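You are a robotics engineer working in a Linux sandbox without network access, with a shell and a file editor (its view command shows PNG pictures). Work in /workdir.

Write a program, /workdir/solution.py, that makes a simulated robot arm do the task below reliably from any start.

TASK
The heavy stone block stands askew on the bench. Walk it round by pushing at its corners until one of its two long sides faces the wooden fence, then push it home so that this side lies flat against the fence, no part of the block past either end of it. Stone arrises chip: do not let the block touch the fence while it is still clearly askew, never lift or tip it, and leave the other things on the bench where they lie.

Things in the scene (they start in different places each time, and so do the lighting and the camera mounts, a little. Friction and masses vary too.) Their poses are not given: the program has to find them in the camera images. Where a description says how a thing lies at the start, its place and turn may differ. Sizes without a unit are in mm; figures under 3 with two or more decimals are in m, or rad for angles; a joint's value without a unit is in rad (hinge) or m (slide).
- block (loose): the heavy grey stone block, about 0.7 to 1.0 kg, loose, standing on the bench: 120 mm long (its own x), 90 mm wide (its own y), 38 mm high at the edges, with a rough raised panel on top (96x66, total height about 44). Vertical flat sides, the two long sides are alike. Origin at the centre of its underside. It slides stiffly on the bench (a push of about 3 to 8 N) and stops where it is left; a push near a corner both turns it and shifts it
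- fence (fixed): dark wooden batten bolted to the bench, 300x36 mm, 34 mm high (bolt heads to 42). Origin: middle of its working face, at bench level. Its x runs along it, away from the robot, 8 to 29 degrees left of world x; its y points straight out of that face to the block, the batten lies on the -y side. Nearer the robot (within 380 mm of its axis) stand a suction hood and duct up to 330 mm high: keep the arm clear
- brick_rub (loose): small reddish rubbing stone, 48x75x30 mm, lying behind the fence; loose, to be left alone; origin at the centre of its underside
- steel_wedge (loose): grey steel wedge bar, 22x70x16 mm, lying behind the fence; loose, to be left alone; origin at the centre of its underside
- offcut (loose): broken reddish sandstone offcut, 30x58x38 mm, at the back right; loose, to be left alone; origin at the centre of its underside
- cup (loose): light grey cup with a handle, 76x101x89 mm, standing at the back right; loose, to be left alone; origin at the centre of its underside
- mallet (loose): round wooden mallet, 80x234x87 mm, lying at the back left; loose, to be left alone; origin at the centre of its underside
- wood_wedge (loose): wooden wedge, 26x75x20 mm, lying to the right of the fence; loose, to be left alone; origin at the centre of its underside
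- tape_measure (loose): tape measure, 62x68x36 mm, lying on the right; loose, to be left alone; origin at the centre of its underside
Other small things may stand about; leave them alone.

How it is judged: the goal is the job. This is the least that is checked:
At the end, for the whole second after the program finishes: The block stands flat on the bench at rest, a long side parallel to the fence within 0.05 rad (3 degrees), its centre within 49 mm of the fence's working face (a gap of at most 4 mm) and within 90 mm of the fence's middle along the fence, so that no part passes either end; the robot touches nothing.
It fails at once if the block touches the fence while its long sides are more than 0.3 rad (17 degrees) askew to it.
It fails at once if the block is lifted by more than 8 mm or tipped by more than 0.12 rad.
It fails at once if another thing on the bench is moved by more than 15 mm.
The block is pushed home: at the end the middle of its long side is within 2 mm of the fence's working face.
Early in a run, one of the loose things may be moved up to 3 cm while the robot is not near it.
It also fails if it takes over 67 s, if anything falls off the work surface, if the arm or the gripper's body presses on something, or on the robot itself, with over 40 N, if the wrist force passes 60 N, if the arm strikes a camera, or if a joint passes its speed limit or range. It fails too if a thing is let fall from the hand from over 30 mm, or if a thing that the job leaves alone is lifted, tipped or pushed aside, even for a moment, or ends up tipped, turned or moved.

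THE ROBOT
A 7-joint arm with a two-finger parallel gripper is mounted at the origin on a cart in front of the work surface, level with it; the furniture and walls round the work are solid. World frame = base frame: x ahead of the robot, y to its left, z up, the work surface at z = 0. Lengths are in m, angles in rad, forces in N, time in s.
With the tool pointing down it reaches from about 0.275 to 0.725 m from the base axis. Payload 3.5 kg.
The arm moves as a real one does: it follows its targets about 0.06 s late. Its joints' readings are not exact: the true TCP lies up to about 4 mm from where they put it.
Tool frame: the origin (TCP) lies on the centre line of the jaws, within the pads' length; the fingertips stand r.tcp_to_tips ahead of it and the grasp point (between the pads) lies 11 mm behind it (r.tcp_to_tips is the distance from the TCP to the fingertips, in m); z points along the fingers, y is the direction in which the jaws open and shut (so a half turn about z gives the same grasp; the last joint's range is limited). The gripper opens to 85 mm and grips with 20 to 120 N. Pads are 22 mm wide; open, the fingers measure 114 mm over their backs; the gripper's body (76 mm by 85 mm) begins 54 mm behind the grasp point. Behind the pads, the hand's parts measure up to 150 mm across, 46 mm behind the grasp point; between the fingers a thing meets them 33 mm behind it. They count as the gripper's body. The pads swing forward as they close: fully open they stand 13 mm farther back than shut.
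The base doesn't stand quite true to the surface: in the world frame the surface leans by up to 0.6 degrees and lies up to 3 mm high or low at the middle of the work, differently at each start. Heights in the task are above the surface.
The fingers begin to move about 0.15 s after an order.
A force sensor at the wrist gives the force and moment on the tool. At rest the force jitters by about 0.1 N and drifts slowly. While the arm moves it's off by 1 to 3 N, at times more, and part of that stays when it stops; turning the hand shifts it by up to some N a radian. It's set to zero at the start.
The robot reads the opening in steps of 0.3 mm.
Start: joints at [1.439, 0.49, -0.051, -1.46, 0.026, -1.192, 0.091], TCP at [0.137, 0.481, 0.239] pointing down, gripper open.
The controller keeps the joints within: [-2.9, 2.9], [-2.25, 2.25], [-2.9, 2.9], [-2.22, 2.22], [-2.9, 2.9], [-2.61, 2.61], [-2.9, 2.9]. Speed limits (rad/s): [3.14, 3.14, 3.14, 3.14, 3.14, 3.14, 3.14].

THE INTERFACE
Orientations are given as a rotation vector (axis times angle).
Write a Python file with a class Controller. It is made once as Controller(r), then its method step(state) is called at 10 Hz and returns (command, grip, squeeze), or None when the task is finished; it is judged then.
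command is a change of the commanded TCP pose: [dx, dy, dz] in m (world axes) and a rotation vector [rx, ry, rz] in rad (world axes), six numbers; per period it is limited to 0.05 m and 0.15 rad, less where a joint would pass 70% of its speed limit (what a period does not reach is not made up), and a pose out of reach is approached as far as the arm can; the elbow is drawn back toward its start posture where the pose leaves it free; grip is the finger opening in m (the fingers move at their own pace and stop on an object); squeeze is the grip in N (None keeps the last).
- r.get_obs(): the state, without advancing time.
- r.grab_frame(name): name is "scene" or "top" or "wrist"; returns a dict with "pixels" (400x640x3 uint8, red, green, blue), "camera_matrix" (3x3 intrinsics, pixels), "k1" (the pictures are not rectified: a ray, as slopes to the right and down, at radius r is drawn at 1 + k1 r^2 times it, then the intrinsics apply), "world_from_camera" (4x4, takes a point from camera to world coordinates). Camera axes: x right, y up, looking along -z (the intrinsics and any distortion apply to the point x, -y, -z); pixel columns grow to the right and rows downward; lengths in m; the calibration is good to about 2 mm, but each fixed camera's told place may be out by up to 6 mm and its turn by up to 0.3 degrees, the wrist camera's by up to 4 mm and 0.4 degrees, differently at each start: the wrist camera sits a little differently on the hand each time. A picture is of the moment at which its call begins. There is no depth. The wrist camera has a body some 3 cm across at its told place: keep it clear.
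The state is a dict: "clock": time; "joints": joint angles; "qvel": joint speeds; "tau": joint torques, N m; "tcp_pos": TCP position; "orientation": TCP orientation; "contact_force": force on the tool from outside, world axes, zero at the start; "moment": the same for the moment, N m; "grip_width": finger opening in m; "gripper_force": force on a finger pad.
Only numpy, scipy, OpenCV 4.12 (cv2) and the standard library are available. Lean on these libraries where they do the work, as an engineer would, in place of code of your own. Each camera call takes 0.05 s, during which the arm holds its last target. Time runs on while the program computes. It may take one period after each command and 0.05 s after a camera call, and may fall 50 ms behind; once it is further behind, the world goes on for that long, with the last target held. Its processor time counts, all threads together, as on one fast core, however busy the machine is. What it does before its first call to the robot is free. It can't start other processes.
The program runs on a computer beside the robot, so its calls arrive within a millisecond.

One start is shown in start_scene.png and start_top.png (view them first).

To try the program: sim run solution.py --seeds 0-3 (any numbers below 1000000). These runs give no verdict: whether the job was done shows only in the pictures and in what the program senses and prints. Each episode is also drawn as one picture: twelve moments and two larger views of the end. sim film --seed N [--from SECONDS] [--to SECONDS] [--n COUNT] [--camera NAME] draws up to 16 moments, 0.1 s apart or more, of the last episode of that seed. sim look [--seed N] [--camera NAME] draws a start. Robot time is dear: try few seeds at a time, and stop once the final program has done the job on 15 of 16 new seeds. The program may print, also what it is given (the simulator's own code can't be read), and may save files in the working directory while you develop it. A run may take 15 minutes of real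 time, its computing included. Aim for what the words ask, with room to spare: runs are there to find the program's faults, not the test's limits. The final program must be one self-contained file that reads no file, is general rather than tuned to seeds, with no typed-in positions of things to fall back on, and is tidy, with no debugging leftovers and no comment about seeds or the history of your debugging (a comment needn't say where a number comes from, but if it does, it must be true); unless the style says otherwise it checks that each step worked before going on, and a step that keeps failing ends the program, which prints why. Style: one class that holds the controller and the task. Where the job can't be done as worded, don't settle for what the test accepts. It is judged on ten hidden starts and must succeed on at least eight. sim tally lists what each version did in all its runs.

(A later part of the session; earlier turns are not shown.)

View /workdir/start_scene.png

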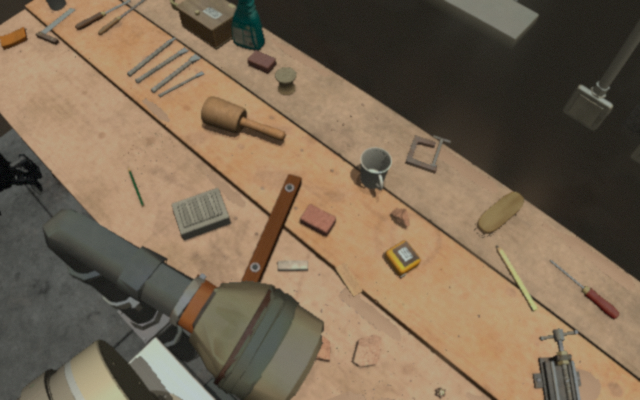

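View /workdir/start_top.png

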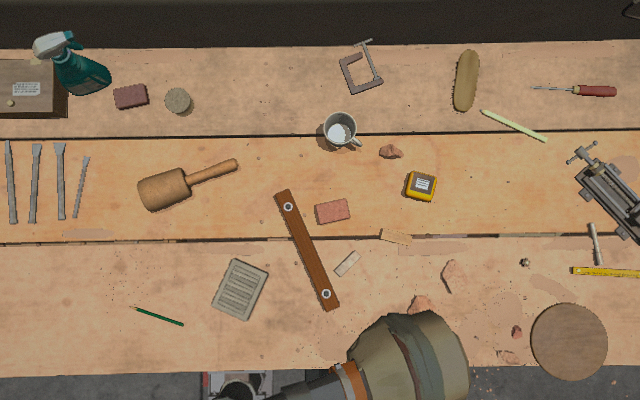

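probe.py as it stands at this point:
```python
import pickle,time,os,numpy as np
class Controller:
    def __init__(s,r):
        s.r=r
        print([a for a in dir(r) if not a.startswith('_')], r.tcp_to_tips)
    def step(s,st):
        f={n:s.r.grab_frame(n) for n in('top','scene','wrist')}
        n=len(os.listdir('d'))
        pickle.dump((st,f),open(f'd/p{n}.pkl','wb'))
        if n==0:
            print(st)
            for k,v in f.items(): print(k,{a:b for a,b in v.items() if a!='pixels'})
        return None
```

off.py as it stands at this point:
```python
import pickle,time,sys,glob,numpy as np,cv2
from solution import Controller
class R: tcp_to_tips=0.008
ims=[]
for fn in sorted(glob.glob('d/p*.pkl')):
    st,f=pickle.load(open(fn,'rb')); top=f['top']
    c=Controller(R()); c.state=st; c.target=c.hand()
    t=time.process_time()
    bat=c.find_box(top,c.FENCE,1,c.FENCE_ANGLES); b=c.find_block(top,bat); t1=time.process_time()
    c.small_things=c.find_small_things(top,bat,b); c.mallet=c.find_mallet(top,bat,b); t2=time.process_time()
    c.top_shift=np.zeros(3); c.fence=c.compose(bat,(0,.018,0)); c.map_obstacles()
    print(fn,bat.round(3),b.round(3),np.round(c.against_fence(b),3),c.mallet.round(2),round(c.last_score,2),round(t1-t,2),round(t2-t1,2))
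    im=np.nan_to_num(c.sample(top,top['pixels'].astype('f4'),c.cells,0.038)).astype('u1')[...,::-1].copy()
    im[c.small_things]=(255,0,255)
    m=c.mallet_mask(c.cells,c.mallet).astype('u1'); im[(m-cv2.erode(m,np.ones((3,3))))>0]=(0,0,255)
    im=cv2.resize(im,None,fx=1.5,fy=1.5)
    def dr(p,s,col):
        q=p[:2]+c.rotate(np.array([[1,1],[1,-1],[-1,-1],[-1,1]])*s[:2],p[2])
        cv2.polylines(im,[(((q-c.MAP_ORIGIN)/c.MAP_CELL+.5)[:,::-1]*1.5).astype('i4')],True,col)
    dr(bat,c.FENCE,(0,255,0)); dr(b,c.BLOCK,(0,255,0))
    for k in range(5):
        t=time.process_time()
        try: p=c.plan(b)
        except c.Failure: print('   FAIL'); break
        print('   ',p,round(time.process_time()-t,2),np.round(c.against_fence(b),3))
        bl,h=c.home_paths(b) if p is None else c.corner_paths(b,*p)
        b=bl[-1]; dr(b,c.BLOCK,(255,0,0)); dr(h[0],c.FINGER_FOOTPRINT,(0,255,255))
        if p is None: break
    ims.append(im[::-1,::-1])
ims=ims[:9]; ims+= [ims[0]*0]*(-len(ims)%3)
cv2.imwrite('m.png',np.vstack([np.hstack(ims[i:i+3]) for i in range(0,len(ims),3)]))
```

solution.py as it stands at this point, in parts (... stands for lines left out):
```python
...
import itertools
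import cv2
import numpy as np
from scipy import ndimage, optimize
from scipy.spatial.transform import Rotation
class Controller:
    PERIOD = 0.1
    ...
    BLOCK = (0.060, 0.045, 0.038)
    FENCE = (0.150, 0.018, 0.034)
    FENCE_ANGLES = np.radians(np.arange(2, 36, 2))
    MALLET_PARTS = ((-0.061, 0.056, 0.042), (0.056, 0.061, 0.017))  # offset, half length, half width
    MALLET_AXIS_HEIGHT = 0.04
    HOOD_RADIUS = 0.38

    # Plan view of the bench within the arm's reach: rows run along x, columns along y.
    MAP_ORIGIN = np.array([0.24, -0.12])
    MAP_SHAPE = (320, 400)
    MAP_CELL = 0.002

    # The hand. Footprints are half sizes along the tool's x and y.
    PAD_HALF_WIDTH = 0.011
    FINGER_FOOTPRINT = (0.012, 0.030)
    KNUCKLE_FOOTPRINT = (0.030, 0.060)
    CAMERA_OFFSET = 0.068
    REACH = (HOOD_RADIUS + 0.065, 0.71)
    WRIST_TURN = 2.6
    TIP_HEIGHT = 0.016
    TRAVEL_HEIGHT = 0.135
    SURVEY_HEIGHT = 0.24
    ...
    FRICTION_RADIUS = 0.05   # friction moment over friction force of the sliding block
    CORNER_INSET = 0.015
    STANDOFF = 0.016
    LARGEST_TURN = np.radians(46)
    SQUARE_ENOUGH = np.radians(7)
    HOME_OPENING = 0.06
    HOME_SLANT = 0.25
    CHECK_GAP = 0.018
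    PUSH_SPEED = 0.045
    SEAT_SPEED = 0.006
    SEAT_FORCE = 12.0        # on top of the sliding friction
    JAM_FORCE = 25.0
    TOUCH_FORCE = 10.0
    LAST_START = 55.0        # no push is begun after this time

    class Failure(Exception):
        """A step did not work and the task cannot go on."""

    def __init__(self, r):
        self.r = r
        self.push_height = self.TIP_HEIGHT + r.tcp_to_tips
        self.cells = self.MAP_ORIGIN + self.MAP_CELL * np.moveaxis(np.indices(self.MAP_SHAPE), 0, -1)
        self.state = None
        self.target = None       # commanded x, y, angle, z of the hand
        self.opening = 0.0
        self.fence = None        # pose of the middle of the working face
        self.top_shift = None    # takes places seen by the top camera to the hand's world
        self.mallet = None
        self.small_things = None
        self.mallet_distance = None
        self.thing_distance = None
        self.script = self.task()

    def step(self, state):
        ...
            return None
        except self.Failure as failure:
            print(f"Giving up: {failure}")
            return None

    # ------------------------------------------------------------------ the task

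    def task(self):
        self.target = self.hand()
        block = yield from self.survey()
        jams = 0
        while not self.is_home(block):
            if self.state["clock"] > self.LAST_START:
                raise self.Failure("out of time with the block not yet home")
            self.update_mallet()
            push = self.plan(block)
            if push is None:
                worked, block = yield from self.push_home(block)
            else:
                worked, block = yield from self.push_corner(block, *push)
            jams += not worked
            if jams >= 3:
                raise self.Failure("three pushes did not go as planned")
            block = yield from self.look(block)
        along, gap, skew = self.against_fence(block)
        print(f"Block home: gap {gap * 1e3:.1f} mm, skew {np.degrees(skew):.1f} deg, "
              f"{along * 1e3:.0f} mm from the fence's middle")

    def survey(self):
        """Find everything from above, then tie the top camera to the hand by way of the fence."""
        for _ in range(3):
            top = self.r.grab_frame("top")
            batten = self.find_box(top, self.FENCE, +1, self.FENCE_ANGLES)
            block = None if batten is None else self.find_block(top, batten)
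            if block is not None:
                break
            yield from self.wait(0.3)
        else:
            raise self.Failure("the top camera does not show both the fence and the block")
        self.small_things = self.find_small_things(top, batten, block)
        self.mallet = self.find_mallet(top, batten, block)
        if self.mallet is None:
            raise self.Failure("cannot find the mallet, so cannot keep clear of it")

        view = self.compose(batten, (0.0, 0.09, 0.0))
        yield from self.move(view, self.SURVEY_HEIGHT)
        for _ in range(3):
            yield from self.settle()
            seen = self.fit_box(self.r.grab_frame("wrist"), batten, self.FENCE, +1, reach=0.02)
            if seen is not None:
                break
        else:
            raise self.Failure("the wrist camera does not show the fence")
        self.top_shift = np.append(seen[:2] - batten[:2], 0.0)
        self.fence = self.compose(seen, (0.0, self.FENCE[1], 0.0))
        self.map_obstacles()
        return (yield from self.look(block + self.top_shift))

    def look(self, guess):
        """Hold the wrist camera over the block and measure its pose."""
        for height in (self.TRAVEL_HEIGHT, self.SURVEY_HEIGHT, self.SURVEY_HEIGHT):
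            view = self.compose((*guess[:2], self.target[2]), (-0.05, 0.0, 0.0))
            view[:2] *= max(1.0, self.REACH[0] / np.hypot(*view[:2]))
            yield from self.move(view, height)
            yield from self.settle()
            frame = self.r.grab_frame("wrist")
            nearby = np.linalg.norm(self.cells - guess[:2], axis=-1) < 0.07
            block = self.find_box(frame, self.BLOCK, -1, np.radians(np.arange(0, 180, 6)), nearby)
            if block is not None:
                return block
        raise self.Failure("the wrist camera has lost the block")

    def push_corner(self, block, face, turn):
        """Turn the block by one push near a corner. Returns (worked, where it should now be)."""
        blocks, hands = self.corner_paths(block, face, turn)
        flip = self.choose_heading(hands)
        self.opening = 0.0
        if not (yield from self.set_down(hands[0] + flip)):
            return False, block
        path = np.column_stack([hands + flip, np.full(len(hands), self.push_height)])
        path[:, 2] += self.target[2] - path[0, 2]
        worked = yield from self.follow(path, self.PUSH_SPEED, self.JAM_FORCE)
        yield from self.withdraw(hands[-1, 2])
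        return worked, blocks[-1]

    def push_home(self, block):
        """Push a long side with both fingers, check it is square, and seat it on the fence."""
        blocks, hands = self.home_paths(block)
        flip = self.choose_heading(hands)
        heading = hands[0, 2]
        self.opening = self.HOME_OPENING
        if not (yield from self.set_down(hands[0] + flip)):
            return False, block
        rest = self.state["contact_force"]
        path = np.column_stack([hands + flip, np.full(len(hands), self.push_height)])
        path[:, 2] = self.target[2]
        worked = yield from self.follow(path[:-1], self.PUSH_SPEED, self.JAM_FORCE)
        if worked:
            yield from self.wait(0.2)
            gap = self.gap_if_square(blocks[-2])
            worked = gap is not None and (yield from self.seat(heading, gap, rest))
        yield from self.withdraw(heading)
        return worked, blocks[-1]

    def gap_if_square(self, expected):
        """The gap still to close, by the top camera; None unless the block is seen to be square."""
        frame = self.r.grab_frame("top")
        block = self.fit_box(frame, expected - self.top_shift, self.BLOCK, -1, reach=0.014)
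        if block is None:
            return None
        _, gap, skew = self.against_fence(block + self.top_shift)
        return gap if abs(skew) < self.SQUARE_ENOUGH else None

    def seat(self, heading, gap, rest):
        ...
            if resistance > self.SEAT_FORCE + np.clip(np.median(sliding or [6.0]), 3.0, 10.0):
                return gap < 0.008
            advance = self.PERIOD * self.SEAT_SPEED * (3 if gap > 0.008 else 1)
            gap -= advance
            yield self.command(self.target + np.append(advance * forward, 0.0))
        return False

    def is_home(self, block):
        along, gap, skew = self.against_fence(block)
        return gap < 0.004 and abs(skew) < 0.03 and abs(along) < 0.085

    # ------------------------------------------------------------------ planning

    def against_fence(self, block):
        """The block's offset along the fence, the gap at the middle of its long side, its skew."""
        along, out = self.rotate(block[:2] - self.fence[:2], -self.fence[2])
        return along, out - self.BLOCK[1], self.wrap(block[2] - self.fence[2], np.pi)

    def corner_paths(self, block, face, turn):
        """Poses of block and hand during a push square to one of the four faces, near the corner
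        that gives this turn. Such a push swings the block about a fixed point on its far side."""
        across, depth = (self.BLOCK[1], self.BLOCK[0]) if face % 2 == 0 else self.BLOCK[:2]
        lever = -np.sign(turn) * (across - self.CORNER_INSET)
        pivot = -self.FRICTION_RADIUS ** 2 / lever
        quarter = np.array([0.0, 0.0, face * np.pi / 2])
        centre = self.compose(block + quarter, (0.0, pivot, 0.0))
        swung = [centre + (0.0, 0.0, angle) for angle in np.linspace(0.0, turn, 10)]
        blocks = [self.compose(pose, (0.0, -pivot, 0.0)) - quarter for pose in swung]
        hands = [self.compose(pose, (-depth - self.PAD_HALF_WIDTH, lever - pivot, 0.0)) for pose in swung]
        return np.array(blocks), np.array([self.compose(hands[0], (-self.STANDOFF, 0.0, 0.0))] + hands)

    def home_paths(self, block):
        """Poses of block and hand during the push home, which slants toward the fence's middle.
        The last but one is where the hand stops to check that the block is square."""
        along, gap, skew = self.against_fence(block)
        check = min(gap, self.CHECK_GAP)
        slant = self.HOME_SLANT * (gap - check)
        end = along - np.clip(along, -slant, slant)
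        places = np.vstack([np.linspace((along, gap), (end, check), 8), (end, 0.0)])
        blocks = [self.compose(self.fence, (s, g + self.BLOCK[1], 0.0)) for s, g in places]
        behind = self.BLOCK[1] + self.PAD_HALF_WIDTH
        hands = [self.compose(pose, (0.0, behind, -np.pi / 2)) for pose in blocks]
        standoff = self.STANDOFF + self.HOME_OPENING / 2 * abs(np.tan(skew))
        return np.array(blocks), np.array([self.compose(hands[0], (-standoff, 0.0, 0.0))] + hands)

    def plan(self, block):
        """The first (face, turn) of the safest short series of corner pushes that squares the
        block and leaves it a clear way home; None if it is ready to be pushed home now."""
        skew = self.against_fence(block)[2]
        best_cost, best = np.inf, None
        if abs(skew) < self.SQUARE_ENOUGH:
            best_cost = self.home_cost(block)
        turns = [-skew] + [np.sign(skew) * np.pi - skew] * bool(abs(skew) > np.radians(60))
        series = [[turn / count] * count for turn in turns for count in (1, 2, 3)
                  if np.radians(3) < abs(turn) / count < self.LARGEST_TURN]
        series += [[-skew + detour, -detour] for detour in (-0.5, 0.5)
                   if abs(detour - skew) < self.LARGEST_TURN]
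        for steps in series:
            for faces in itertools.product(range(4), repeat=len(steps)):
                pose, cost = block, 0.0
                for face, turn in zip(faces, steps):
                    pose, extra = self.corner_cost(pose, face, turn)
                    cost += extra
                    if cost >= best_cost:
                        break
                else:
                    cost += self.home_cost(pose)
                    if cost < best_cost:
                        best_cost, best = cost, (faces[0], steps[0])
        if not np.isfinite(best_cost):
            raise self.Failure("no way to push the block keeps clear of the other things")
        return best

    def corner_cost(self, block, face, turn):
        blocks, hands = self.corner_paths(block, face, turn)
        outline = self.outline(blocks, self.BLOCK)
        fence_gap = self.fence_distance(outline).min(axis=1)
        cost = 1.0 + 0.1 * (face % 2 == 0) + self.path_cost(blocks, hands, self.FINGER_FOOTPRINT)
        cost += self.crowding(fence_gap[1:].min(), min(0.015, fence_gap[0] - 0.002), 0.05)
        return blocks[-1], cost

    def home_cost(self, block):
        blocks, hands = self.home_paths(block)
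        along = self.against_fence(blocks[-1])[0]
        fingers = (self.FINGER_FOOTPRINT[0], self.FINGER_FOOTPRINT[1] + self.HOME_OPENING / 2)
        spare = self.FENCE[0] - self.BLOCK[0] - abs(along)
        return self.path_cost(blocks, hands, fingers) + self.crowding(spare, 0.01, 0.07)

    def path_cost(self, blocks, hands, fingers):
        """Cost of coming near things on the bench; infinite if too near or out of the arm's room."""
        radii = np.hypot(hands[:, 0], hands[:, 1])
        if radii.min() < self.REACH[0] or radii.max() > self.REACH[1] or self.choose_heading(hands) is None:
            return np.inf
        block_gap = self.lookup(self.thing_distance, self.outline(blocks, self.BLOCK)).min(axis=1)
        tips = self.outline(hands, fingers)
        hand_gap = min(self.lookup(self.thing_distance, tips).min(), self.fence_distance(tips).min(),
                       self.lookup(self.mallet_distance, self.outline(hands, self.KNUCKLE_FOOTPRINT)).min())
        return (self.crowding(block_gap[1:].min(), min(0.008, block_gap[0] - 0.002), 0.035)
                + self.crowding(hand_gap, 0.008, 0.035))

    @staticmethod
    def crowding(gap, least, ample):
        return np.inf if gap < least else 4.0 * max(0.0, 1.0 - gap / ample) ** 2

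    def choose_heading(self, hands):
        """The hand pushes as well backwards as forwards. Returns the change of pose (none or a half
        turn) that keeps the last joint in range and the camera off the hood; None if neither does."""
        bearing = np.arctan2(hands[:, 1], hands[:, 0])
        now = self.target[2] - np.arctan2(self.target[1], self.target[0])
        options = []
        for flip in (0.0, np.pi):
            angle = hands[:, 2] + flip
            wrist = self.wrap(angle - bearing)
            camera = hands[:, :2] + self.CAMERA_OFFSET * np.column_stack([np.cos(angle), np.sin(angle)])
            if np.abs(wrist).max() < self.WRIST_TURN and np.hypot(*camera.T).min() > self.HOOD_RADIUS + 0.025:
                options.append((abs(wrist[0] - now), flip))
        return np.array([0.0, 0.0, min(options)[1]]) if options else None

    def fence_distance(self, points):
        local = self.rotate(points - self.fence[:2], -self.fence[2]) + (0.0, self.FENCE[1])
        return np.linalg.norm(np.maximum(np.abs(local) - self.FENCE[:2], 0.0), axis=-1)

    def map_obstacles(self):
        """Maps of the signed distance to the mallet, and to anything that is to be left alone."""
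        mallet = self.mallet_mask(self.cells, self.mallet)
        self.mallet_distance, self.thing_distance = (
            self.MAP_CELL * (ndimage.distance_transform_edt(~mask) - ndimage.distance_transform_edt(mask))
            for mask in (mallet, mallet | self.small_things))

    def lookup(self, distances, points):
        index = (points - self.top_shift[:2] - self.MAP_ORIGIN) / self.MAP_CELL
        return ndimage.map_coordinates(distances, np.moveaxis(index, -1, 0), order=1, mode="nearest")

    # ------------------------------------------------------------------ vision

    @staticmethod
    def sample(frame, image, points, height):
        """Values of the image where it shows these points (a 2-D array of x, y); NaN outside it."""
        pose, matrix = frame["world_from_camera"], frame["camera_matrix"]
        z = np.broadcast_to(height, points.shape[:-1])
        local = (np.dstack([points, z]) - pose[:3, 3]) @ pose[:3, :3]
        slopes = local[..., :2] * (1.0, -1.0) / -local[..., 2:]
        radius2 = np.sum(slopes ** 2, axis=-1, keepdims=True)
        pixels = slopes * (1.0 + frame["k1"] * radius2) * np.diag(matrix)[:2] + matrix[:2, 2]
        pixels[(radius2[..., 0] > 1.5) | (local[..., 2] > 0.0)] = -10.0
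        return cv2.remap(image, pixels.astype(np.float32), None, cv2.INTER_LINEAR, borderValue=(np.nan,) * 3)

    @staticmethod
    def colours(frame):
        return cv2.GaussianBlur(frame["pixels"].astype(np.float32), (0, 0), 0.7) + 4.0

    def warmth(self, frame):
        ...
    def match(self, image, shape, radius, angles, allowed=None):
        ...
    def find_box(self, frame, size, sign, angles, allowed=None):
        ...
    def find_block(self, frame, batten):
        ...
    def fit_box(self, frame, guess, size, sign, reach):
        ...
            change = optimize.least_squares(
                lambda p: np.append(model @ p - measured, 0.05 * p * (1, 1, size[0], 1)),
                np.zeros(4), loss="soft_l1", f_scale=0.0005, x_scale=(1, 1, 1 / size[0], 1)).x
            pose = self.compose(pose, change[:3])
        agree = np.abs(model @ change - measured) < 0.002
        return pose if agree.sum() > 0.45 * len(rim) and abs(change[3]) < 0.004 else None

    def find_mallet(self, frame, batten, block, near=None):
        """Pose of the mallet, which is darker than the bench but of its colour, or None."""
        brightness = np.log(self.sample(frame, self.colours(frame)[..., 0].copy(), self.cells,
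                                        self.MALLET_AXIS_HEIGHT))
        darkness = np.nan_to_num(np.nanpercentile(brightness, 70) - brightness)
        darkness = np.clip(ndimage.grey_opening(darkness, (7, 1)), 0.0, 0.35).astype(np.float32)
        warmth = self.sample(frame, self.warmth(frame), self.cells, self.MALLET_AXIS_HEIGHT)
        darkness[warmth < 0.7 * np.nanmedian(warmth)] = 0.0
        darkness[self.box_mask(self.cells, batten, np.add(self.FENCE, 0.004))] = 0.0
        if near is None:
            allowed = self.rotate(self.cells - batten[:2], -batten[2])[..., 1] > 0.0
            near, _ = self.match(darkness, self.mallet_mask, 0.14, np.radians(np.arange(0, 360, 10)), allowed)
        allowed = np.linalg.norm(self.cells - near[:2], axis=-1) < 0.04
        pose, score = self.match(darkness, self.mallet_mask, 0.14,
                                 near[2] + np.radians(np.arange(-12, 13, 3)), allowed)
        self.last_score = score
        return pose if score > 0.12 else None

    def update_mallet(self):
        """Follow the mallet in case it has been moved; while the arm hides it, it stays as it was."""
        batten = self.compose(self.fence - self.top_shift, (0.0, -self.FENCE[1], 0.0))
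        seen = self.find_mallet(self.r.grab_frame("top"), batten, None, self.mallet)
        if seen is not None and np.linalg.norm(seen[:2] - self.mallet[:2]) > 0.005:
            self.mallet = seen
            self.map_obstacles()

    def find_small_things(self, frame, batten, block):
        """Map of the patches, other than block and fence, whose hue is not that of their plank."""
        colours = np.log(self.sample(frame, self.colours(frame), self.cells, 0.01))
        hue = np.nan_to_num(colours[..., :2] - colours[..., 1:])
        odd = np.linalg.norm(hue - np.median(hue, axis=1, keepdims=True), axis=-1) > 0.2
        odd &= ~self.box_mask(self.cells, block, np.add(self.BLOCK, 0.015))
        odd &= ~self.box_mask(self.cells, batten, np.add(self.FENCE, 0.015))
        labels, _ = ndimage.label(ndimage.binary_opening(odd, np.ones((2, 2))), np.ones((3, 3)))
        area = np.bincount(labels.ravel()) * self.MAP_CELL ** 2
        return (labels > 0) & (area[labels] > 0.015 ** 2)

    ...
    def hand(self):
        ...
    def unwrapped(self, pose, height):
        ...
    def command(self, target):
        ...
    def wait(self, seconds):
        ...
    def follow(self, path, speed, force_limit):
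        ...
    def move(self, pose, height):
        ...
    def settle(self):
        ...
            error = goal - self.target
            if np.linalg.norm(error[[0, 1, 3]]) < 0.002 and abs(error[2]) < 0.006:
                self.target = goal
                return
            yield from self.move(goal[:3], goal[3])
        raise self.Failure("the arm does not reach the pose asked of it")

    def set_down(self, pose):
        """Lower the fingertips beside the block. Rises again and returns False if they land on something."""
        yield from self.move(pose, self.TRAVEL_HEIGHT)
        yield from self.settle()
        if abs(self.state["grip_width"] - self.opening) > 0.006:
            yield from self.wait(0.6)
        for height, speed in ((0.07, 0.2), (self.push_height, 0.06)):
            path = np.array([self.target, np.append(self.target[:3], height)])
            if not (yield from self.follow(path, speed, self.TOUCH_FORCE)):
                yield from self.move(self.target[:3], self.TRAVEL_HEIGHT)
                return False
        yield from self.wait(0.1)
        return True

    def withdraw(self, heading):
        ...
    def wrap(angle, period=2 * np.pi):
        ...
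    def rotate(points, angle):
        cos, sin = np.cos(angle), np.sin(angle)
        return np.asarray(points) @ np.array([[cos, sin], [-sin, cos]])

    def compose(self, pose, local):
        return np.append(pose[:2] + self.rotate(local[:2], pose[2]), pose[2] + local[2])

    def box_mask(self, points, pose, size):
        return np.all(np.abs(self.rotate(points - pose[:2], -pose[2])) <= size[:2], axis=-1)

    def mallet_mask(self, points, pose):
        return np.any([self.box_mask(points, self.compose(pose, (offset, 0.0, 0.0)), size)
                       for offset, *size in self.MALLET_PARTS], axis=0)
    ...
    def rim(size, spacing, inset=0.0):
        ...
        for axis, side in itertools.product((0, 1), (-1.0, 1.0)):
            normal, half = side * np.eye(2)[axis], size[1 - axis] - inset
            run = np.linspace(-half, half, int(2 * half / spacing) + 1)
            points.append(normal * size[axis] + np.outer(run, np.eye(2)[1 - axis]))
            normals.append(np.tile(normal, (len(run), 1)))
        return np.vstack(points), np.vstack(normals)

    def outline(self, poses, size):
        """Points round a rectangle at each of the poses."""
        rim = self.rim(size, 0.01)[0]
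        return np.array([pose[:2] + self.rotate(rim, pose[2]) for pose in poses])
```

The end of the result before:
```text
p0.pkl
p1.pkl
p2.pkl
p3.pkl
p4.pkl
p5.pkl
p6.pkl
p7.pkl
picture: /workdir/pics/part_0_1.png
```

```bash
cd /workdir; sed -i 's/^        print(\[a for.*$//' probe.py; sim run probe.py --seeds 8-27 | tail -2; ls d | wc -l
python3 - <<'E'
s=open('solution.py').read()
def between(a,b,new):
    global s
    i=s.index(a); j=s.index(b,i); s=s[:i]+new+s[j:]
def rep(a,b):
    global s
    assert s.count(a)==1,(a,s.count(a)); s=s.replace(a,b)

between("    # The hand. Footprints","    class Failure",'''    # The hand. Footprints are half sizes along the tool's x and y, with the fingers shut.
    PAD_HALF_WIDTH = 0.011
    FINGER_FOOTPRINT = (0.012, 0.022)    # up to the height of the fence
    KNUCKLE_FOOTPRINT = (0.025, 0.045)   # up to the height of the mallet
    CAMERA_OFFSET = 0.068
    REACH = (HOOD_RADIUS + 0.06, 0.722)
    WRIST_TURN = 2.6
    TIP_HEIGHT = 0.016
    TRAVEL_HEIGHT = 0.13
    SURVEY_HEIGHT = 0.24

    # Pushing.
    FRICTION_RADIUS = 0.05   # friction moment over friction force of the sliding block
    CORNER_INSET = 0.015
    STANDOFF = 0.016
    TURN_UNIT = np.radians(16)   # a corner push turns the block by one to three such units
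    SHIFT = 0.04                 # length of a straight push that makes room
    SQUARE_ENOUGH = np.radians(7)
    SHIFT_OPENING = 0.04
    HOME_OPENING = 0.06
    HOME_SLANT = 0.25
    CHECK_GAP = 0.02
    PATH_POSES = 7
    PLAN_DEPTH = 5
    PLAN_WIDTH = 80
    PUSH_SPEED = 0.045
    SEAT_SPEED = 0.008
    SEAT_FORCE = 12.0        # on top of the sliding friction
    JAM_FORCE = 25.0
    TOUCH_FORCE = 10.0
    LAST_START = 55.0        # no push is begun after this time

''')
rep("        self.mallet = None\n","        self.mallet = None\n        self.mallet_score = None\n")
between("    def task(self):","    def gap_if_square",'''    def task(self):
        self.target = self.hand()
        block = yield from self.survey()
        setbacks = 0
        while setbacks < 3:
            if self.state["clock"] > self.LAST_START:
                raise self.Failure("out of time with the block not yet home")
            self.update_mallet()
            push = self.plan(block)
            if push is not None:
                worked, expected = yield from self.push_face(block, *push)
                before, block = block, (yield from self.look(expected))
                setbacks += not worked or np.linalg.norm(block[:2] - before[:2]) < 0.001
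                continue
            seated, expected = yield from self.push_home(block)
            block = yield from self.look(expected, with_fence=seated)
            along, gap, skew = self.against_fence(block)
            if seated and gap < 0.002 and abs(skew) < 0.03 and abs(along) < self.FENCE[0] - self.BLOCK[0]:
                print(f"Block home: gap {gap * 1e3:.1f} mm, skew {np.degrees(skew):.1f} deg, "
                      f"{along * 1e3:.0f} mm from the fence's middle")
                return
            setbacks += 1
        raise self.Failure("three pushes did not go as planned")

    def survey(self):
        """Find everything from above, then tie the top camera to the hand by way of the fence."""
        for _ in range(3):
            top = self.r.grab_frame("top")
            batten = self.find_box(top, self.FENCE, +1, self.FENCE_ANGLES)
            block = None if batten is None else self.find_block(top, batten)
            if block is not None:
                break
            yield from self.wait(0.3)
        else:
            raise self.Failure("the top camera does not show both the fence and the block")
        self.small_things = self.find_small_things(top, batten, block)
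        self.mallet, self.mallet_score = self.find_mallet(top, batten)

        yield from self.move(self.compose(batten, (-0.02, 0.08, 0.0)), self.SURVEY_HEIGHT)
        for _ in range(3):
            yield from self.settle()
            seen = self.fit_box(self.r.grab_frame("wrist"), batten, self.FENCE, +1, reach=0.02)
            if seen is not None:
                break
        else:
            raise self.Failure("the wrist camera does not show the fence")
        self.top_shift = np.append(seen[:2] - batten[:2], 0.0)
        self.fence = self.compose(seen, (0.0, self.FENCE[1], 0.0))
        self.map_obstacles()
        return (yield from self.look(block + self.top_shift))

    def look(self, guess, with_fence=False):
        """Hold the wrist camera over the block and measure its pose. With the block at the fence,
        the fence is measured in the same picture, so that the camera's own error drops out."""
        nearby = np.linalg.norm(self.cells - guess[:2], axis=-1) < 0.07
        for rise in (0.0, 0.03, 0.06):
            view = self.compose((*guess[:2], self.target[2]), (-0.015 if with_fence else -0.05, 0.0, 0.0))
            radius = np.hypot(*view[:2])
            view[:2] *= np.clip(radius, self.REACH[0] + 0.03, self.REACH[1] - 0.02 - rise / 2) / radius
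            yield from self.move(view, self.TRAVEL_HEIGHT + rise)
            yield from self.settle()
            frame = self.r.grab_frame("wrist")
            block = self.find_box(frame, self.BLOCK, -1, np.radians(np.arange(0, 180, 6)), nearby)
            batten = self.fit_box(frame, self.batten(), self.FENCE, +1, 0.012) if with_fence else self.batten()
            if block is not None and batten is not None:
                self.fence = self.compose(batten, (0.0, self.FENCE[1], 0.0))
                return block
        raise self.Failure("the wrist camera has lost the block" if block is None else
                           "the wrist camera cannot check the block against the fence")

    def push_face(self, block, face, turn):
        """Make one planned push. Returns (worked, where the block should now be)."""
        blocks, hands = (self.compose(block, path) for path in self.push_paths(face, turn))
        self.opening = 0.0 if turn else self.SHIFT_OPENING
        path = self.hand_path(hands)
        if not (yield from self.set_down(path[0])):
            return False, block
        worked = yield from self.follow(path, self.PUSH_SPEED, self.JAM_FORCE)
        yield from self.withdraw(hands[-1, 2])
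        return worked, blocks[-1]

    def push_home(self, block):
        """Push a long side with both fingers, check it is square, and seat it on the fence.
        Returns (seated, where the block should now be)."""
        blocks, hands = self.home_paths(block)
        heading = hands[0, 2]
        self.opening = self.HOME_OPENING
        path = self.hand_path(hands)
        if not (yield from self.set_down(path[0])):
            return False, block
        rest = self.state["contact_force"]
        seated = False
        if (yield from self.follow(path[:-1], self.PUSH_SPEED, self.JAM_FORCE)):
            yield from self.wait(0.2)
            gap = self.gap_if_square(blocks[-2])
            seated = gap is not None and (yield from self.seat(heading, gap, rest))
        yield from self.withdraw(heading)
        return seated, blocks[-1]

''')
between("    def is_home","    def map_obstacles",'''    # ------------------------------------------------------------------ planning
    # These methods take one pose or a whole array of them.

    def against_fence(self, block):
        """The block's offset along the fence, the gap at the middle of its long side, its skew."""
        local = self.rotate(block[..., :2] - self.fence[:2], -self.fence[2])
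        return local[..., 0], local[..., 1] - self.BLOCK[1], self.wrap(block[..., 2] - self.fence[2], np.pi)

    def batten(self):
        """Pose of the fence's centre."""
        return self.compose(self.fence, (0.0, -self.FENCE[1], 0.0))

    def push_paths(self, face, turn):
        """Poses of block and hand, in the block's starting frame, for a push square to one of its
        four faces. A push near a corner swings the block about a fixed point beyond its centre;
        with no turn asked, both fingers push the middle of the face straight on."""
        depth, across = self.BLOCK[:2] if face % 2 == 0 else self.BLOCK[1::-1]
        progress = np.linspace(0.0, 1.0, self.PATH_POSES)
        lever = -np.sign(turn) * (across - self.CORNER_INSET)
        if turn:
            pivot = -self.FRICTION_RADIUS ** 2 / lever
            motion = self.compose((0.0, pivot, 0.0) + np.outer(progress, (0.0, 0.0, turn)), (0.0, -pivot, 0.0))
        else:
            motion = np.outer(progress, (self.SHIFT, 0.0, 0.0))
        quarter = np.array([0.0, 0.0, face * np.pi / 2])
        motion = self.compose(quarter, motion)
        hands = self.compose(motion, (-depth - self.PAD_HALF_WIDTH, lever, 0.0))
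        return motion - quarter, np.vstack([self.compose(hands[0], (-self.STANDOFF, 0.0, 0.0)), hands])

    def home_paths(self, block):
        """Poses of block and hand during the push home, which slants toward the fence's middle.
        The last but one is where the hand stops to check that the block is square."""
        along, gap, skew = self.against_fence(block)
        check = np.minimum(gap, self.CHECK_GAP)
        slant = self.HOME_SLANT * (gap - check)
        end, zero = along - np.clip(along, -slant, slant), np.zeros_like(gap)
        start, pause, home = (np.stack([s, g + self.BLOCK[1], zero], axis=-1)
                              for s, g in ((along, gap), (end, check), (end, zero)))
        places = np.stack([*np.linspace(start, pause, self.PATH_POSES), home], axis=-2)
        standoff = self.STANDOFF + self.HOME_OPENING / 2 * np.abs(np.tan(skew))
        clear = start + np.stack([zero, standoff, zero], axis=-1)
        hands = self.compose(self.fence, np.concatenate([clear[..., None, :], places], axis=-2))
        return (self.compose(self.fence, places),
                self.compose(hands, (0.0, self.BLOCK[1] + self.PAD_HALF_WIDTH, -np.pi / 2)))

    def plan(self, block):
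        """Beam search for the safest short series of pushes that squares the block and leaves it a
        clear way home. Returns the first (face, turn), or None if the push home is next."""
        skew = self.against_fence(block)[2]
        unit = abs(skew) / np.ceil(abs(skew) / self.TURN_UNIT) if abs(skew) > 0.05 else self.TURN_UNIT
        pushes = [(face, count * unit) for face in range(4) for count in range(-3, 4)]
        block_paths, hand_paths = map(np.array, zip(*(self.push_paths(*push) for push in pushes)))
        openings = np.array([0.0 if turn else self.SHIFT_OPENING for _, turn in pushes])

        poses, costs, firsts = block[None], np.zeros(1), np.array([-1])
        best_cost, best = np.inf, None
        for depth in range(self.PLAN_DEPTH + 1):
            askew = np.abs(self.against_fence(poses)[2])
            square = np.flatnonzero(askew < self.SQUARE_ENOUGH)
            if len(square):
                totals = costs[square] + self.home_cost(poses[square])
                if totals.min() < best_cost:
                    best_cost, best = totals.min(), firsts[square[totals.argmin()]]
            bounds = costs + np.maximum(1.0, np.ceil(askew / (3 * unit) - 0.1))
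            order = np.argsort(bounds)
            order = order[bounds[order] < best_cost]
            _, distinct = np.unique(np.round(poses[order] / (0.008, 0.008, 0.1)), axis=0, return_index=True)
            keep = order[np.sort(distinct)[:self.PLAN_WIDTH]]
            if depth == self.PLAN_DEPTH or not len(keep):
                break
            starts = poses[keep, None, None]
            blocks = self.compose(starts, block_paths)
            costs = (costs[keep, None] + self.push_cost(blocks, self.compose(starts, hand_paths), openings)).ravel()
            poses = blocks[:, :, -1].reshape(-1, 3)
            firsts = np.repeat(firsts[keep], len(pushes)) if depth else np.arange(len(pushes))
        if best is None:
            raise self.Failure("no series of pushes is within reach and clear of the other things")
        return pushes[best] if best >= 0 else None

    def push_cost(self, blocks, hands, opening):
        corners = self.outline(blocks, self.BLOCK, spacing=1.0)
        fence_gap = self.rotate(corners - self.fence[:2], -self.fence[2])[..., 1].min(axis=-1)
        return 1.0 + self.path_cost(blocks, hands, opening) + self.passing_cost(fence_gap, 0.02, 0.05)

    def home_cost(self, block):
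        blocks, hands = self.home_paths(block)
        _, gap, skew = self.against_fence(block)
        spare = self.FENCE[0] - self.BLOCK[0] - np.abs(self.against_fence(blocks[..., -1, :])[0])
        # The two fingers need some travel to take out what skew is left.
        run_up = np.where(gap - self.CHECK_GAP > 0.3 * np.abs(skew), 0.0, 10.0 * np.abs(skew))
        return self.path_cost(blocks, hands, self.HOME_OPENING) + self.crowding(spare, 0.015, 0.07) + run_up

    def path_cost(self, blocks, hands, opening):
        """Cost of coming near things on the bench; infinite if too near or out of the arm's room."""
        spread = np.asarray(opening)[..., None, None, None] * (0.0, 0.5)
        fingers = self.outline(hands, self.FINGER_FOOTPRINT + spread, spacing=0.4)
        knuckles = self.outline(hands, self.KNUCKLE_FOOTPRINT + spread, spacing=0.4)
        hand_gap = np.min([self.lookup(self.thing_distance, fingers), self.fence_distance(fingers),
                           self.lookup(self.mallet_distance, knuckles)], axis=(0, -2, -1))
        block_gap = self.lookup(self.thing_distance, self.outline(blocks, self.BLOCK, spacing=0.125)).min(axis=-1)
        radii = np.linalg.norm(hands[..., :2], axis=-1)
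        allowed = (radii.min(axis=-1) > self.REACH[0]) & (self.heading_fits(hands) |
                                                          self.heading_fits(hands + (0.0, 0.0, np.pi)))
        cost = (self.passing_cost(block_gap, 0.01, 0.035) + self.crowding(hand_gap, 0.01, 0.035)
                + 0.2 * self.crowding(self.REACH[1] - radii.max(axis=-1), 0.0, 0.03))
        return np.where(allowed, cost, np.inf)

    def passing_cost(self, gaps, least, ample):
        """Crowding along a path; a block that starts too near something may move, but no nearer."""
        return self.crowding(gaps[..., 1:].min(axis=-1), np.minimum(least, gaps[..., 0] - 0.002), ample)

    @staticmethod
    def crowding(gap, least, ample):
        return np.where(gap < least, np.inf, 4.0 * np.maximum(0.0, 1.0 - gap / ample) ** 2)

    def heading_fits(self, hands):
        """Whether the last joint stays in range and the wrist camera off the hood along a path."""
        wrist = self.wrap(hands[..., 2] - np.arctan2(hands[..., 1], hands[..., 0]))
        camera = self.compose(hands, (self.CAMERA_OFFSET, 0.0, 0.0))[..., :2]
        clear = np.linalg.norm(camera, axis=-1) > self.HOOD_RADIUS + 0.025
        return np.all((np.abs(wrist) < self.WRIST_TURN) & clear, axis=-1)

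    def hand_path(self, hands):
        """Rows of x, y, angle, z for a push. The hand pushes as well backwards as forwards, so of
        the two ways that fit it takes the nearer."""
        ways = [way for way in (hands, hands + (0.0, 0.0, np.pi)) if self.heading_fits(way)]
        paths = [np.array([self.unwrapped(pose, self.push_height) for pose in way]) for way in ways]
        return min(paths, key=lambda path: abs(path[0, 2] - self.target[2]))

    def fence_distance(self, points):
        local = self.rotate(points - self.batten()[:2], -self.fence[2])
        return np.linalg.norm(np.maximum(np.abs(local) - self.FENCE[:2], 0.0), axis=-1)

''')
rep('''        return ndimage.map_coordinates(distances, np.moveaxis(index, -1, 0), order=1, mode="nearest")''',
'''        return ndimage.map_coordinates(distances, np.moveaxis(index, -1, 0), order=0, mode="nearest")''')
between("    def find_mallet","    def find_small_things",'''    def find_mallet(self, frame, batten, near=None):
        """Pose of the mallet and how well it matches. It has the bench's colour, but is darker
        than its plank and, where it is lit, less dark than a shadow."""
        colours = self.sample(frame, self.colours(frame), self.cells, self.MALLET_AXIS_HEIGHT)
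        red, _, blue = cv2.split(np.log(np.nan_to_num(colours, nan=255.0)))
        darkness = np.percentile(blue, 75, axis=1, keepdims=True) - blue
        likeness = np.interp(darkness, (0.08, 0.2, 0.45, 0.6), (0.0, 1.0, 1.0, 0.6))
        likeness[red - blue < 0.85 * np.median(red - blue)] = 0.0
        likeness[self.box_mask(self.cells, batten, np.add(self.FENCE, 0.006))] = 0.0
        likeness = likeness.astype(np.float32)
        if near is None:
            allowed = self.rotate(self.cells - batten[:2], -batten[2])[..., 1] > 0.0
            allowed &= np.linalg.norm(self.cells - batten[:2], axis=-1) < 0.4
            near, _ = self.match(likeness, self.mallet_mask, 0.14, np.radians(np.arange(0, 360, 10)), allowed)
        allowed = np.linalg.norm(self.cells - near[:2], axis=-1) < 0.04
        return self.match(likeness, self.mallet_mask, 0.14, near[2] + np.radians(np.arange(-12, 13, 3)), allowed)

    def update_mallet(self):
        """Follow the mallet in case it has been moved; while the arm hides it, it stays as it was."""
        seen, score = self.find_mallet(self.r.grab_frame("top"), self.batten() - self.top_shift, self.mallet)
        if score > 0.85 * self.mallet_score and np.linalg.norm(seen[:2] - self.mallet[:2]) > 0.005:
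            self.mallet = seen
            self.map_obstacles()

''')
rep('''    def set_down(self, pose):
        """Lower the fingertips beside the block. Rises again and returns False if they land on something."""
        yield from self.move(pose, self.TRAVEL_HEIGHT)''','''    def set_down(self, pose):
        """Lower the fingertips beside the block. Rises again and returns False if they land on something."""
        yield from self.move(pose[:3], self.TRAVEL_HEIGHT)''')
between("    @staticmethod\n    def rotate","    def box_mask",'''    @staticmethod
    def rotate(points, angle):
        x, y = np.moveaxis(np.asarray(points), -1, 0)
        cos, sin = np.cos(angle), np.sin(angle)
        return np.stack([cos * x - sin * y, sin * x + cos * y], axis=-1)

    def compose(self, pose, local):
        pose, local = np.asarray(pose), np.asarray(local)
        place = pose[..., :2] + self.rotate(local[..., :2], pose[..., 2])
        return np.concatenate([place, pose[..., 2:] + local[..., 2:]], axis=-1)

''')
i=s.index("    def outline(")
s=s[:i]+'''    def outline(self, poses, size, spacing):
        """Points round a rectangle at each of the poses; spacing is a share of a side's length."""
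        points = np.unique(self.rim((1.0, 1.0), 2 * spacing)[0], axis=0) * np.asarray(size)[..., :2]
        return poses[..., None, :2] + self.rotate(points, poses[..., 2:])
'''
open('solution.py','w').write(s)

s=open('off.py').read()
rep("c.mallet=c.find_mallet(top,bat,b)","c.mallet,c.last_score=c.find_mallet(top,bat)")
rep("c.corner_paths(b,*p)","[c.compose(b,x) for x in c.push_paths(*p)]")
rep("range(5)","range(7)")
rep("print('   ',p,round(time.process_time()-t,2),np.round(c.against_fence(b),3))","print('   ',p and (p[0],round(np.degrees(p[1]))),round(time.process_time()-t,2),end='')")
rep("    print(fn,","    print();print(fn,round(np.hypot(*b[:2]),3),")
rep("im=cv2.resize(im,None,fx=1.5,fy=1.5)","pass"); rep("*1.5)","*1.0)")
rep("ims.append(im[::-1,::-1])","im=im[::-1,::-1][20:290,20:320].copy(); cv2.putText(im,fn,(5,15),0,.5,(0,0,0)); ims.append(im)")
between("ims=ims[:9]","cv2.imwrite","ims+= [ims[0]*0]*(-len(ims)%6)\n"); rep("i:i+3]) for i in range(0,len(ims),3)","i:i+6]) for i in range(0,len(ims),6)")
open('off.py','w').write(s)
E
OMP_NUM_THREADS=1 python3 off.py
```

View /workdir/m.png

```text
  peaks (forces smoothed over 0.04 s; joint_speed as a share of its limit): {'wrist_N': 0.06, 'joint_speed': 0.0}
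20 run
28

d/p0.pkl 0.59 [0.54  0.228 0.48 ] [0.448 0.384 1.876] [-0.009  0.118  1.396] [0.71 0.4  4.59] 0.73 0.11 0.12
    (1, 48) 0.02    (3, 13) 0.02    (2, 39) 0.0    None 0.0
d/p1.pkl 0.664 [0.578 0.185 0.182] [0.549 0.374 0.889] [0.006 0.128 0.707] [0.68 0.42 4.78] 0.67 0.11 0.12
    (1, -41) 0.0    None 0.0
d/p10.pkl 0.613 [0.568 0.173 0.419] [0.499 0.356 2.803] [ 0.011  0.133 -0.758] [0.72 0.4  4.71] 0.54 0.11 0.12
    (1, 43) 0.0    None 0.0
d/p11.pkl 0.618 [0.533 0.221 0.424] [0.476 0.393 1.751] [0.019 0.117 1.327] [0.71 0.38 4.66] 0.73 0.11 0.12
    (1, -30) 0.02    (0, -46) 0.0    None 0.0
d/p12.pkl 0.646 [0.552 0.228 0.21 ] [0.509 0.397 1.034] [-0.007  0.112  0.824] [0.74 0.43 4.83] 0.71 0.11 0.12
    (1, -47) 0.0    None 0.0
d/p13.pkl 0.579 [0.506 0.216 0.455] [0.432 0.385 2.446] [ 0.008  0.121 -1.151] [0.69 0.41 5.01] 0.78 0.11 0.12
    (1, 26) 0.02    (2, 40) 0.0    None 0.0
d/p14.pkl 0.607 [0.559 0.169 0.24 ] [0.492 0.356 0.844] [-0.021  0.134  0.603] [0.73 0.37 4.76] 0.69 0.11 0.12
    (0, -35) 0.0    None 0.0
d/p15.pkl 0.624 [0.489 0.245 0.166] [0.464 0.416 1.435] [0.004 0.11  1.269] [0.71 0.4  4.76] 0.76 0.11 0.12
    (3, -29) 0.02    (1, -44) 0.0    None 0.0
d/p16.pkl 0.584 [0.506 0.212 0.278] [0.443 0.382 2.061] [-0.015  0.117 -1.358] [0.69 0.39 4.76] 0.69 0.11 0.12
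    (1, 31) 0.02    (2, 47) 0.0    None 0.0
d/p17.pkl 0.586 [0.49  0.148 0.179] [0.481 0.334 1.903] [ 0.024  0.121 -1.418] [0.71 0.4  4.89] 0.75 0.11 0.12
    (1, 41) 0.02    (1, 41) 0.0    None 0.0
d/p18.pkl 0.555 [0.504 0.139 0.271] [0.465 0.304 2.526] [ 0.006  0.106 -0.887] [0.68 0.35 4.71] 0.71 0.12 0.12
    (0, 25) 0.02    (1, 25) 0.0    None 0.0
d/p19.pkl 0.637 [0.53  0.224 0.174] [0.488 0.409 1.819] [-0.009  0.127 -1.497] [0.75 0.37 5.11] 0.78 0.12 0.12
    (2, 43) 0.02    (0, 43) 0.0    None 0.0
d/p2.pkl 0.533 [0.508 0.158 0.356] [0.426 0.321 1.264] [-0.02   0.118  0.908] [0.7  0.39 4.76] 0.76 0.12 0.12
    (0, -39) 0.02    (0, -13) 0.0    None 0.0
d/p20.pkl 0.591 [0.498 0.163 0.18 ] [0.469 0.36  0.998] [0.006 0.137 0.818] [0.67 0.41 5.06] 0.81 0.1 0.11
    (3, -47) 0.0    None 0.0
d/p21.pkl 0.533 [0.481 0.168 0.335] [0.421 0.328 2.849] [-0.004  0.107 -0.627] [0.7  0.37 4.54] 0.59 0.1 0.11
    (1, 36) 0.0    None 0.0
d/p22.pkl 0.575 [0.534 0.162 0.375] [0.459 0.345 2.597] [-0.002  0.135 -0.92 ] [0.71 0.38 4.71] 0.73 0.11 0.11
    (0, 26) 0.02    (2, 26) 0.0    None 0.0
d/p23.pkl 0.624 [0.509 0.205 0.185] [0.481 0.397 1.206] [0.008 0.131 1.02 ] [0.39 0.5  4.49] 0.52 0.11 0.11
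    (2, 0) 0.12    (2, -44) 0.09    (0, 0) 0.03    (0, 29) 0.01    (3, -44) 0.0    None 0.0
d/p24.pkl 0.594 [0.527 0.187 0.331] [0.47  0.363 1.096] [0.004 0.123 0.765] [0.7  0.4  4.54] 0.63 0.1 0.11
    (3, -44) 0.0    None 0.0
d/p25.pkl 0.499 [0.494 0.108 0.281] [0.421 0.268 2.406] [-0.026  0.111 -1.016] [0.65 0.34 4.83] 0.58 0.1 0.12
    (0, 29) 0.02    (3, 29) 0.0    None 0.0
d/p26.pkl 0.592 [0.536 0.17  0.396] [0.479 0.347 1.323] [0.016 0.121 0.926] [0.72 0.38 4.59] 0.7 0.1 0.12
    (0, -27) 0.02    (1, -27) 0.0    None 0.0
d/p27.pkl 0.579 [0.514 0.126 0.266] [0.484 0.317 1.25 ] [0.021 0.129 0.984] [0.71 0.4  4.76] 0.73 0.11 0.12
    (0, -28) 0.02    (1, -28) 0.0    None 0.0
d/p3.pkl 0.642 [0.557 0.147 0.152] [0.543 0.343 2.169] [ 0.016  0.133 -1.124] [0.69 0.38 5.06] 0.74 0.11 0.12
    (0, 0) 0.03    (2, 26) 0.02    (1, 39) 0.0    None 0.0
d/p4.pkl 0.631 [0.522 0.211 0.173] [0.496 0.389 1.111] [0.005 0.117 0.938] [0.68 0.36 5.13] 0.77 0.11 0.11
    (1, -40) 0.01    (1, -13) 0.0    None 0.0
d/p5.pkl 0.618 [0.554 0.209 0.247] [0.489 0.377 0.932] [-0.022  0.117  0.685] [0.71 0.39 4.83] 0.75 0.11 0.11
    (1, -39) 0.0    None 0.0
d/p6.pkl 0.689 [0.578 0.229 0.284] [0.549 0.416 1.523] [0.025 0.124 1.239] [0.71 0.42 5.11] 0.67 0.1 0.11
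    (1, -43) 0.01    (1, -28) 0.0    None 0.0
d/p7.pkl 0.646 [0.519 0.261 0.234] [0.464 0.448 2.427] [-0.009  0.132 -0.949] [0.74 0.39 4.94] 0.68 0.1 0.11
    (3, 27) 0.01    (1, 27) 0.0    None 0.0
d/p8.pkl 0.624 [0.508 0.232 0.161] [0.459 0.422 1.007] [-0.017  0.132  0.846] [0.71 0.37 4.71] 0.45 0.1 0.11
    (1, -12) 0.02    (3, -36) 0.0    None 0.0
d/p9.pkl 0.606 [0.51  0.204 0.2  ] [0.476 0.374 2.433] [ 0.001  0.11  -0.909] [0.71 0.41 4.66] 0.77 0.1 0.11
    (0, 13) 0.02    (1, 39) 0.0    None 0.0
```

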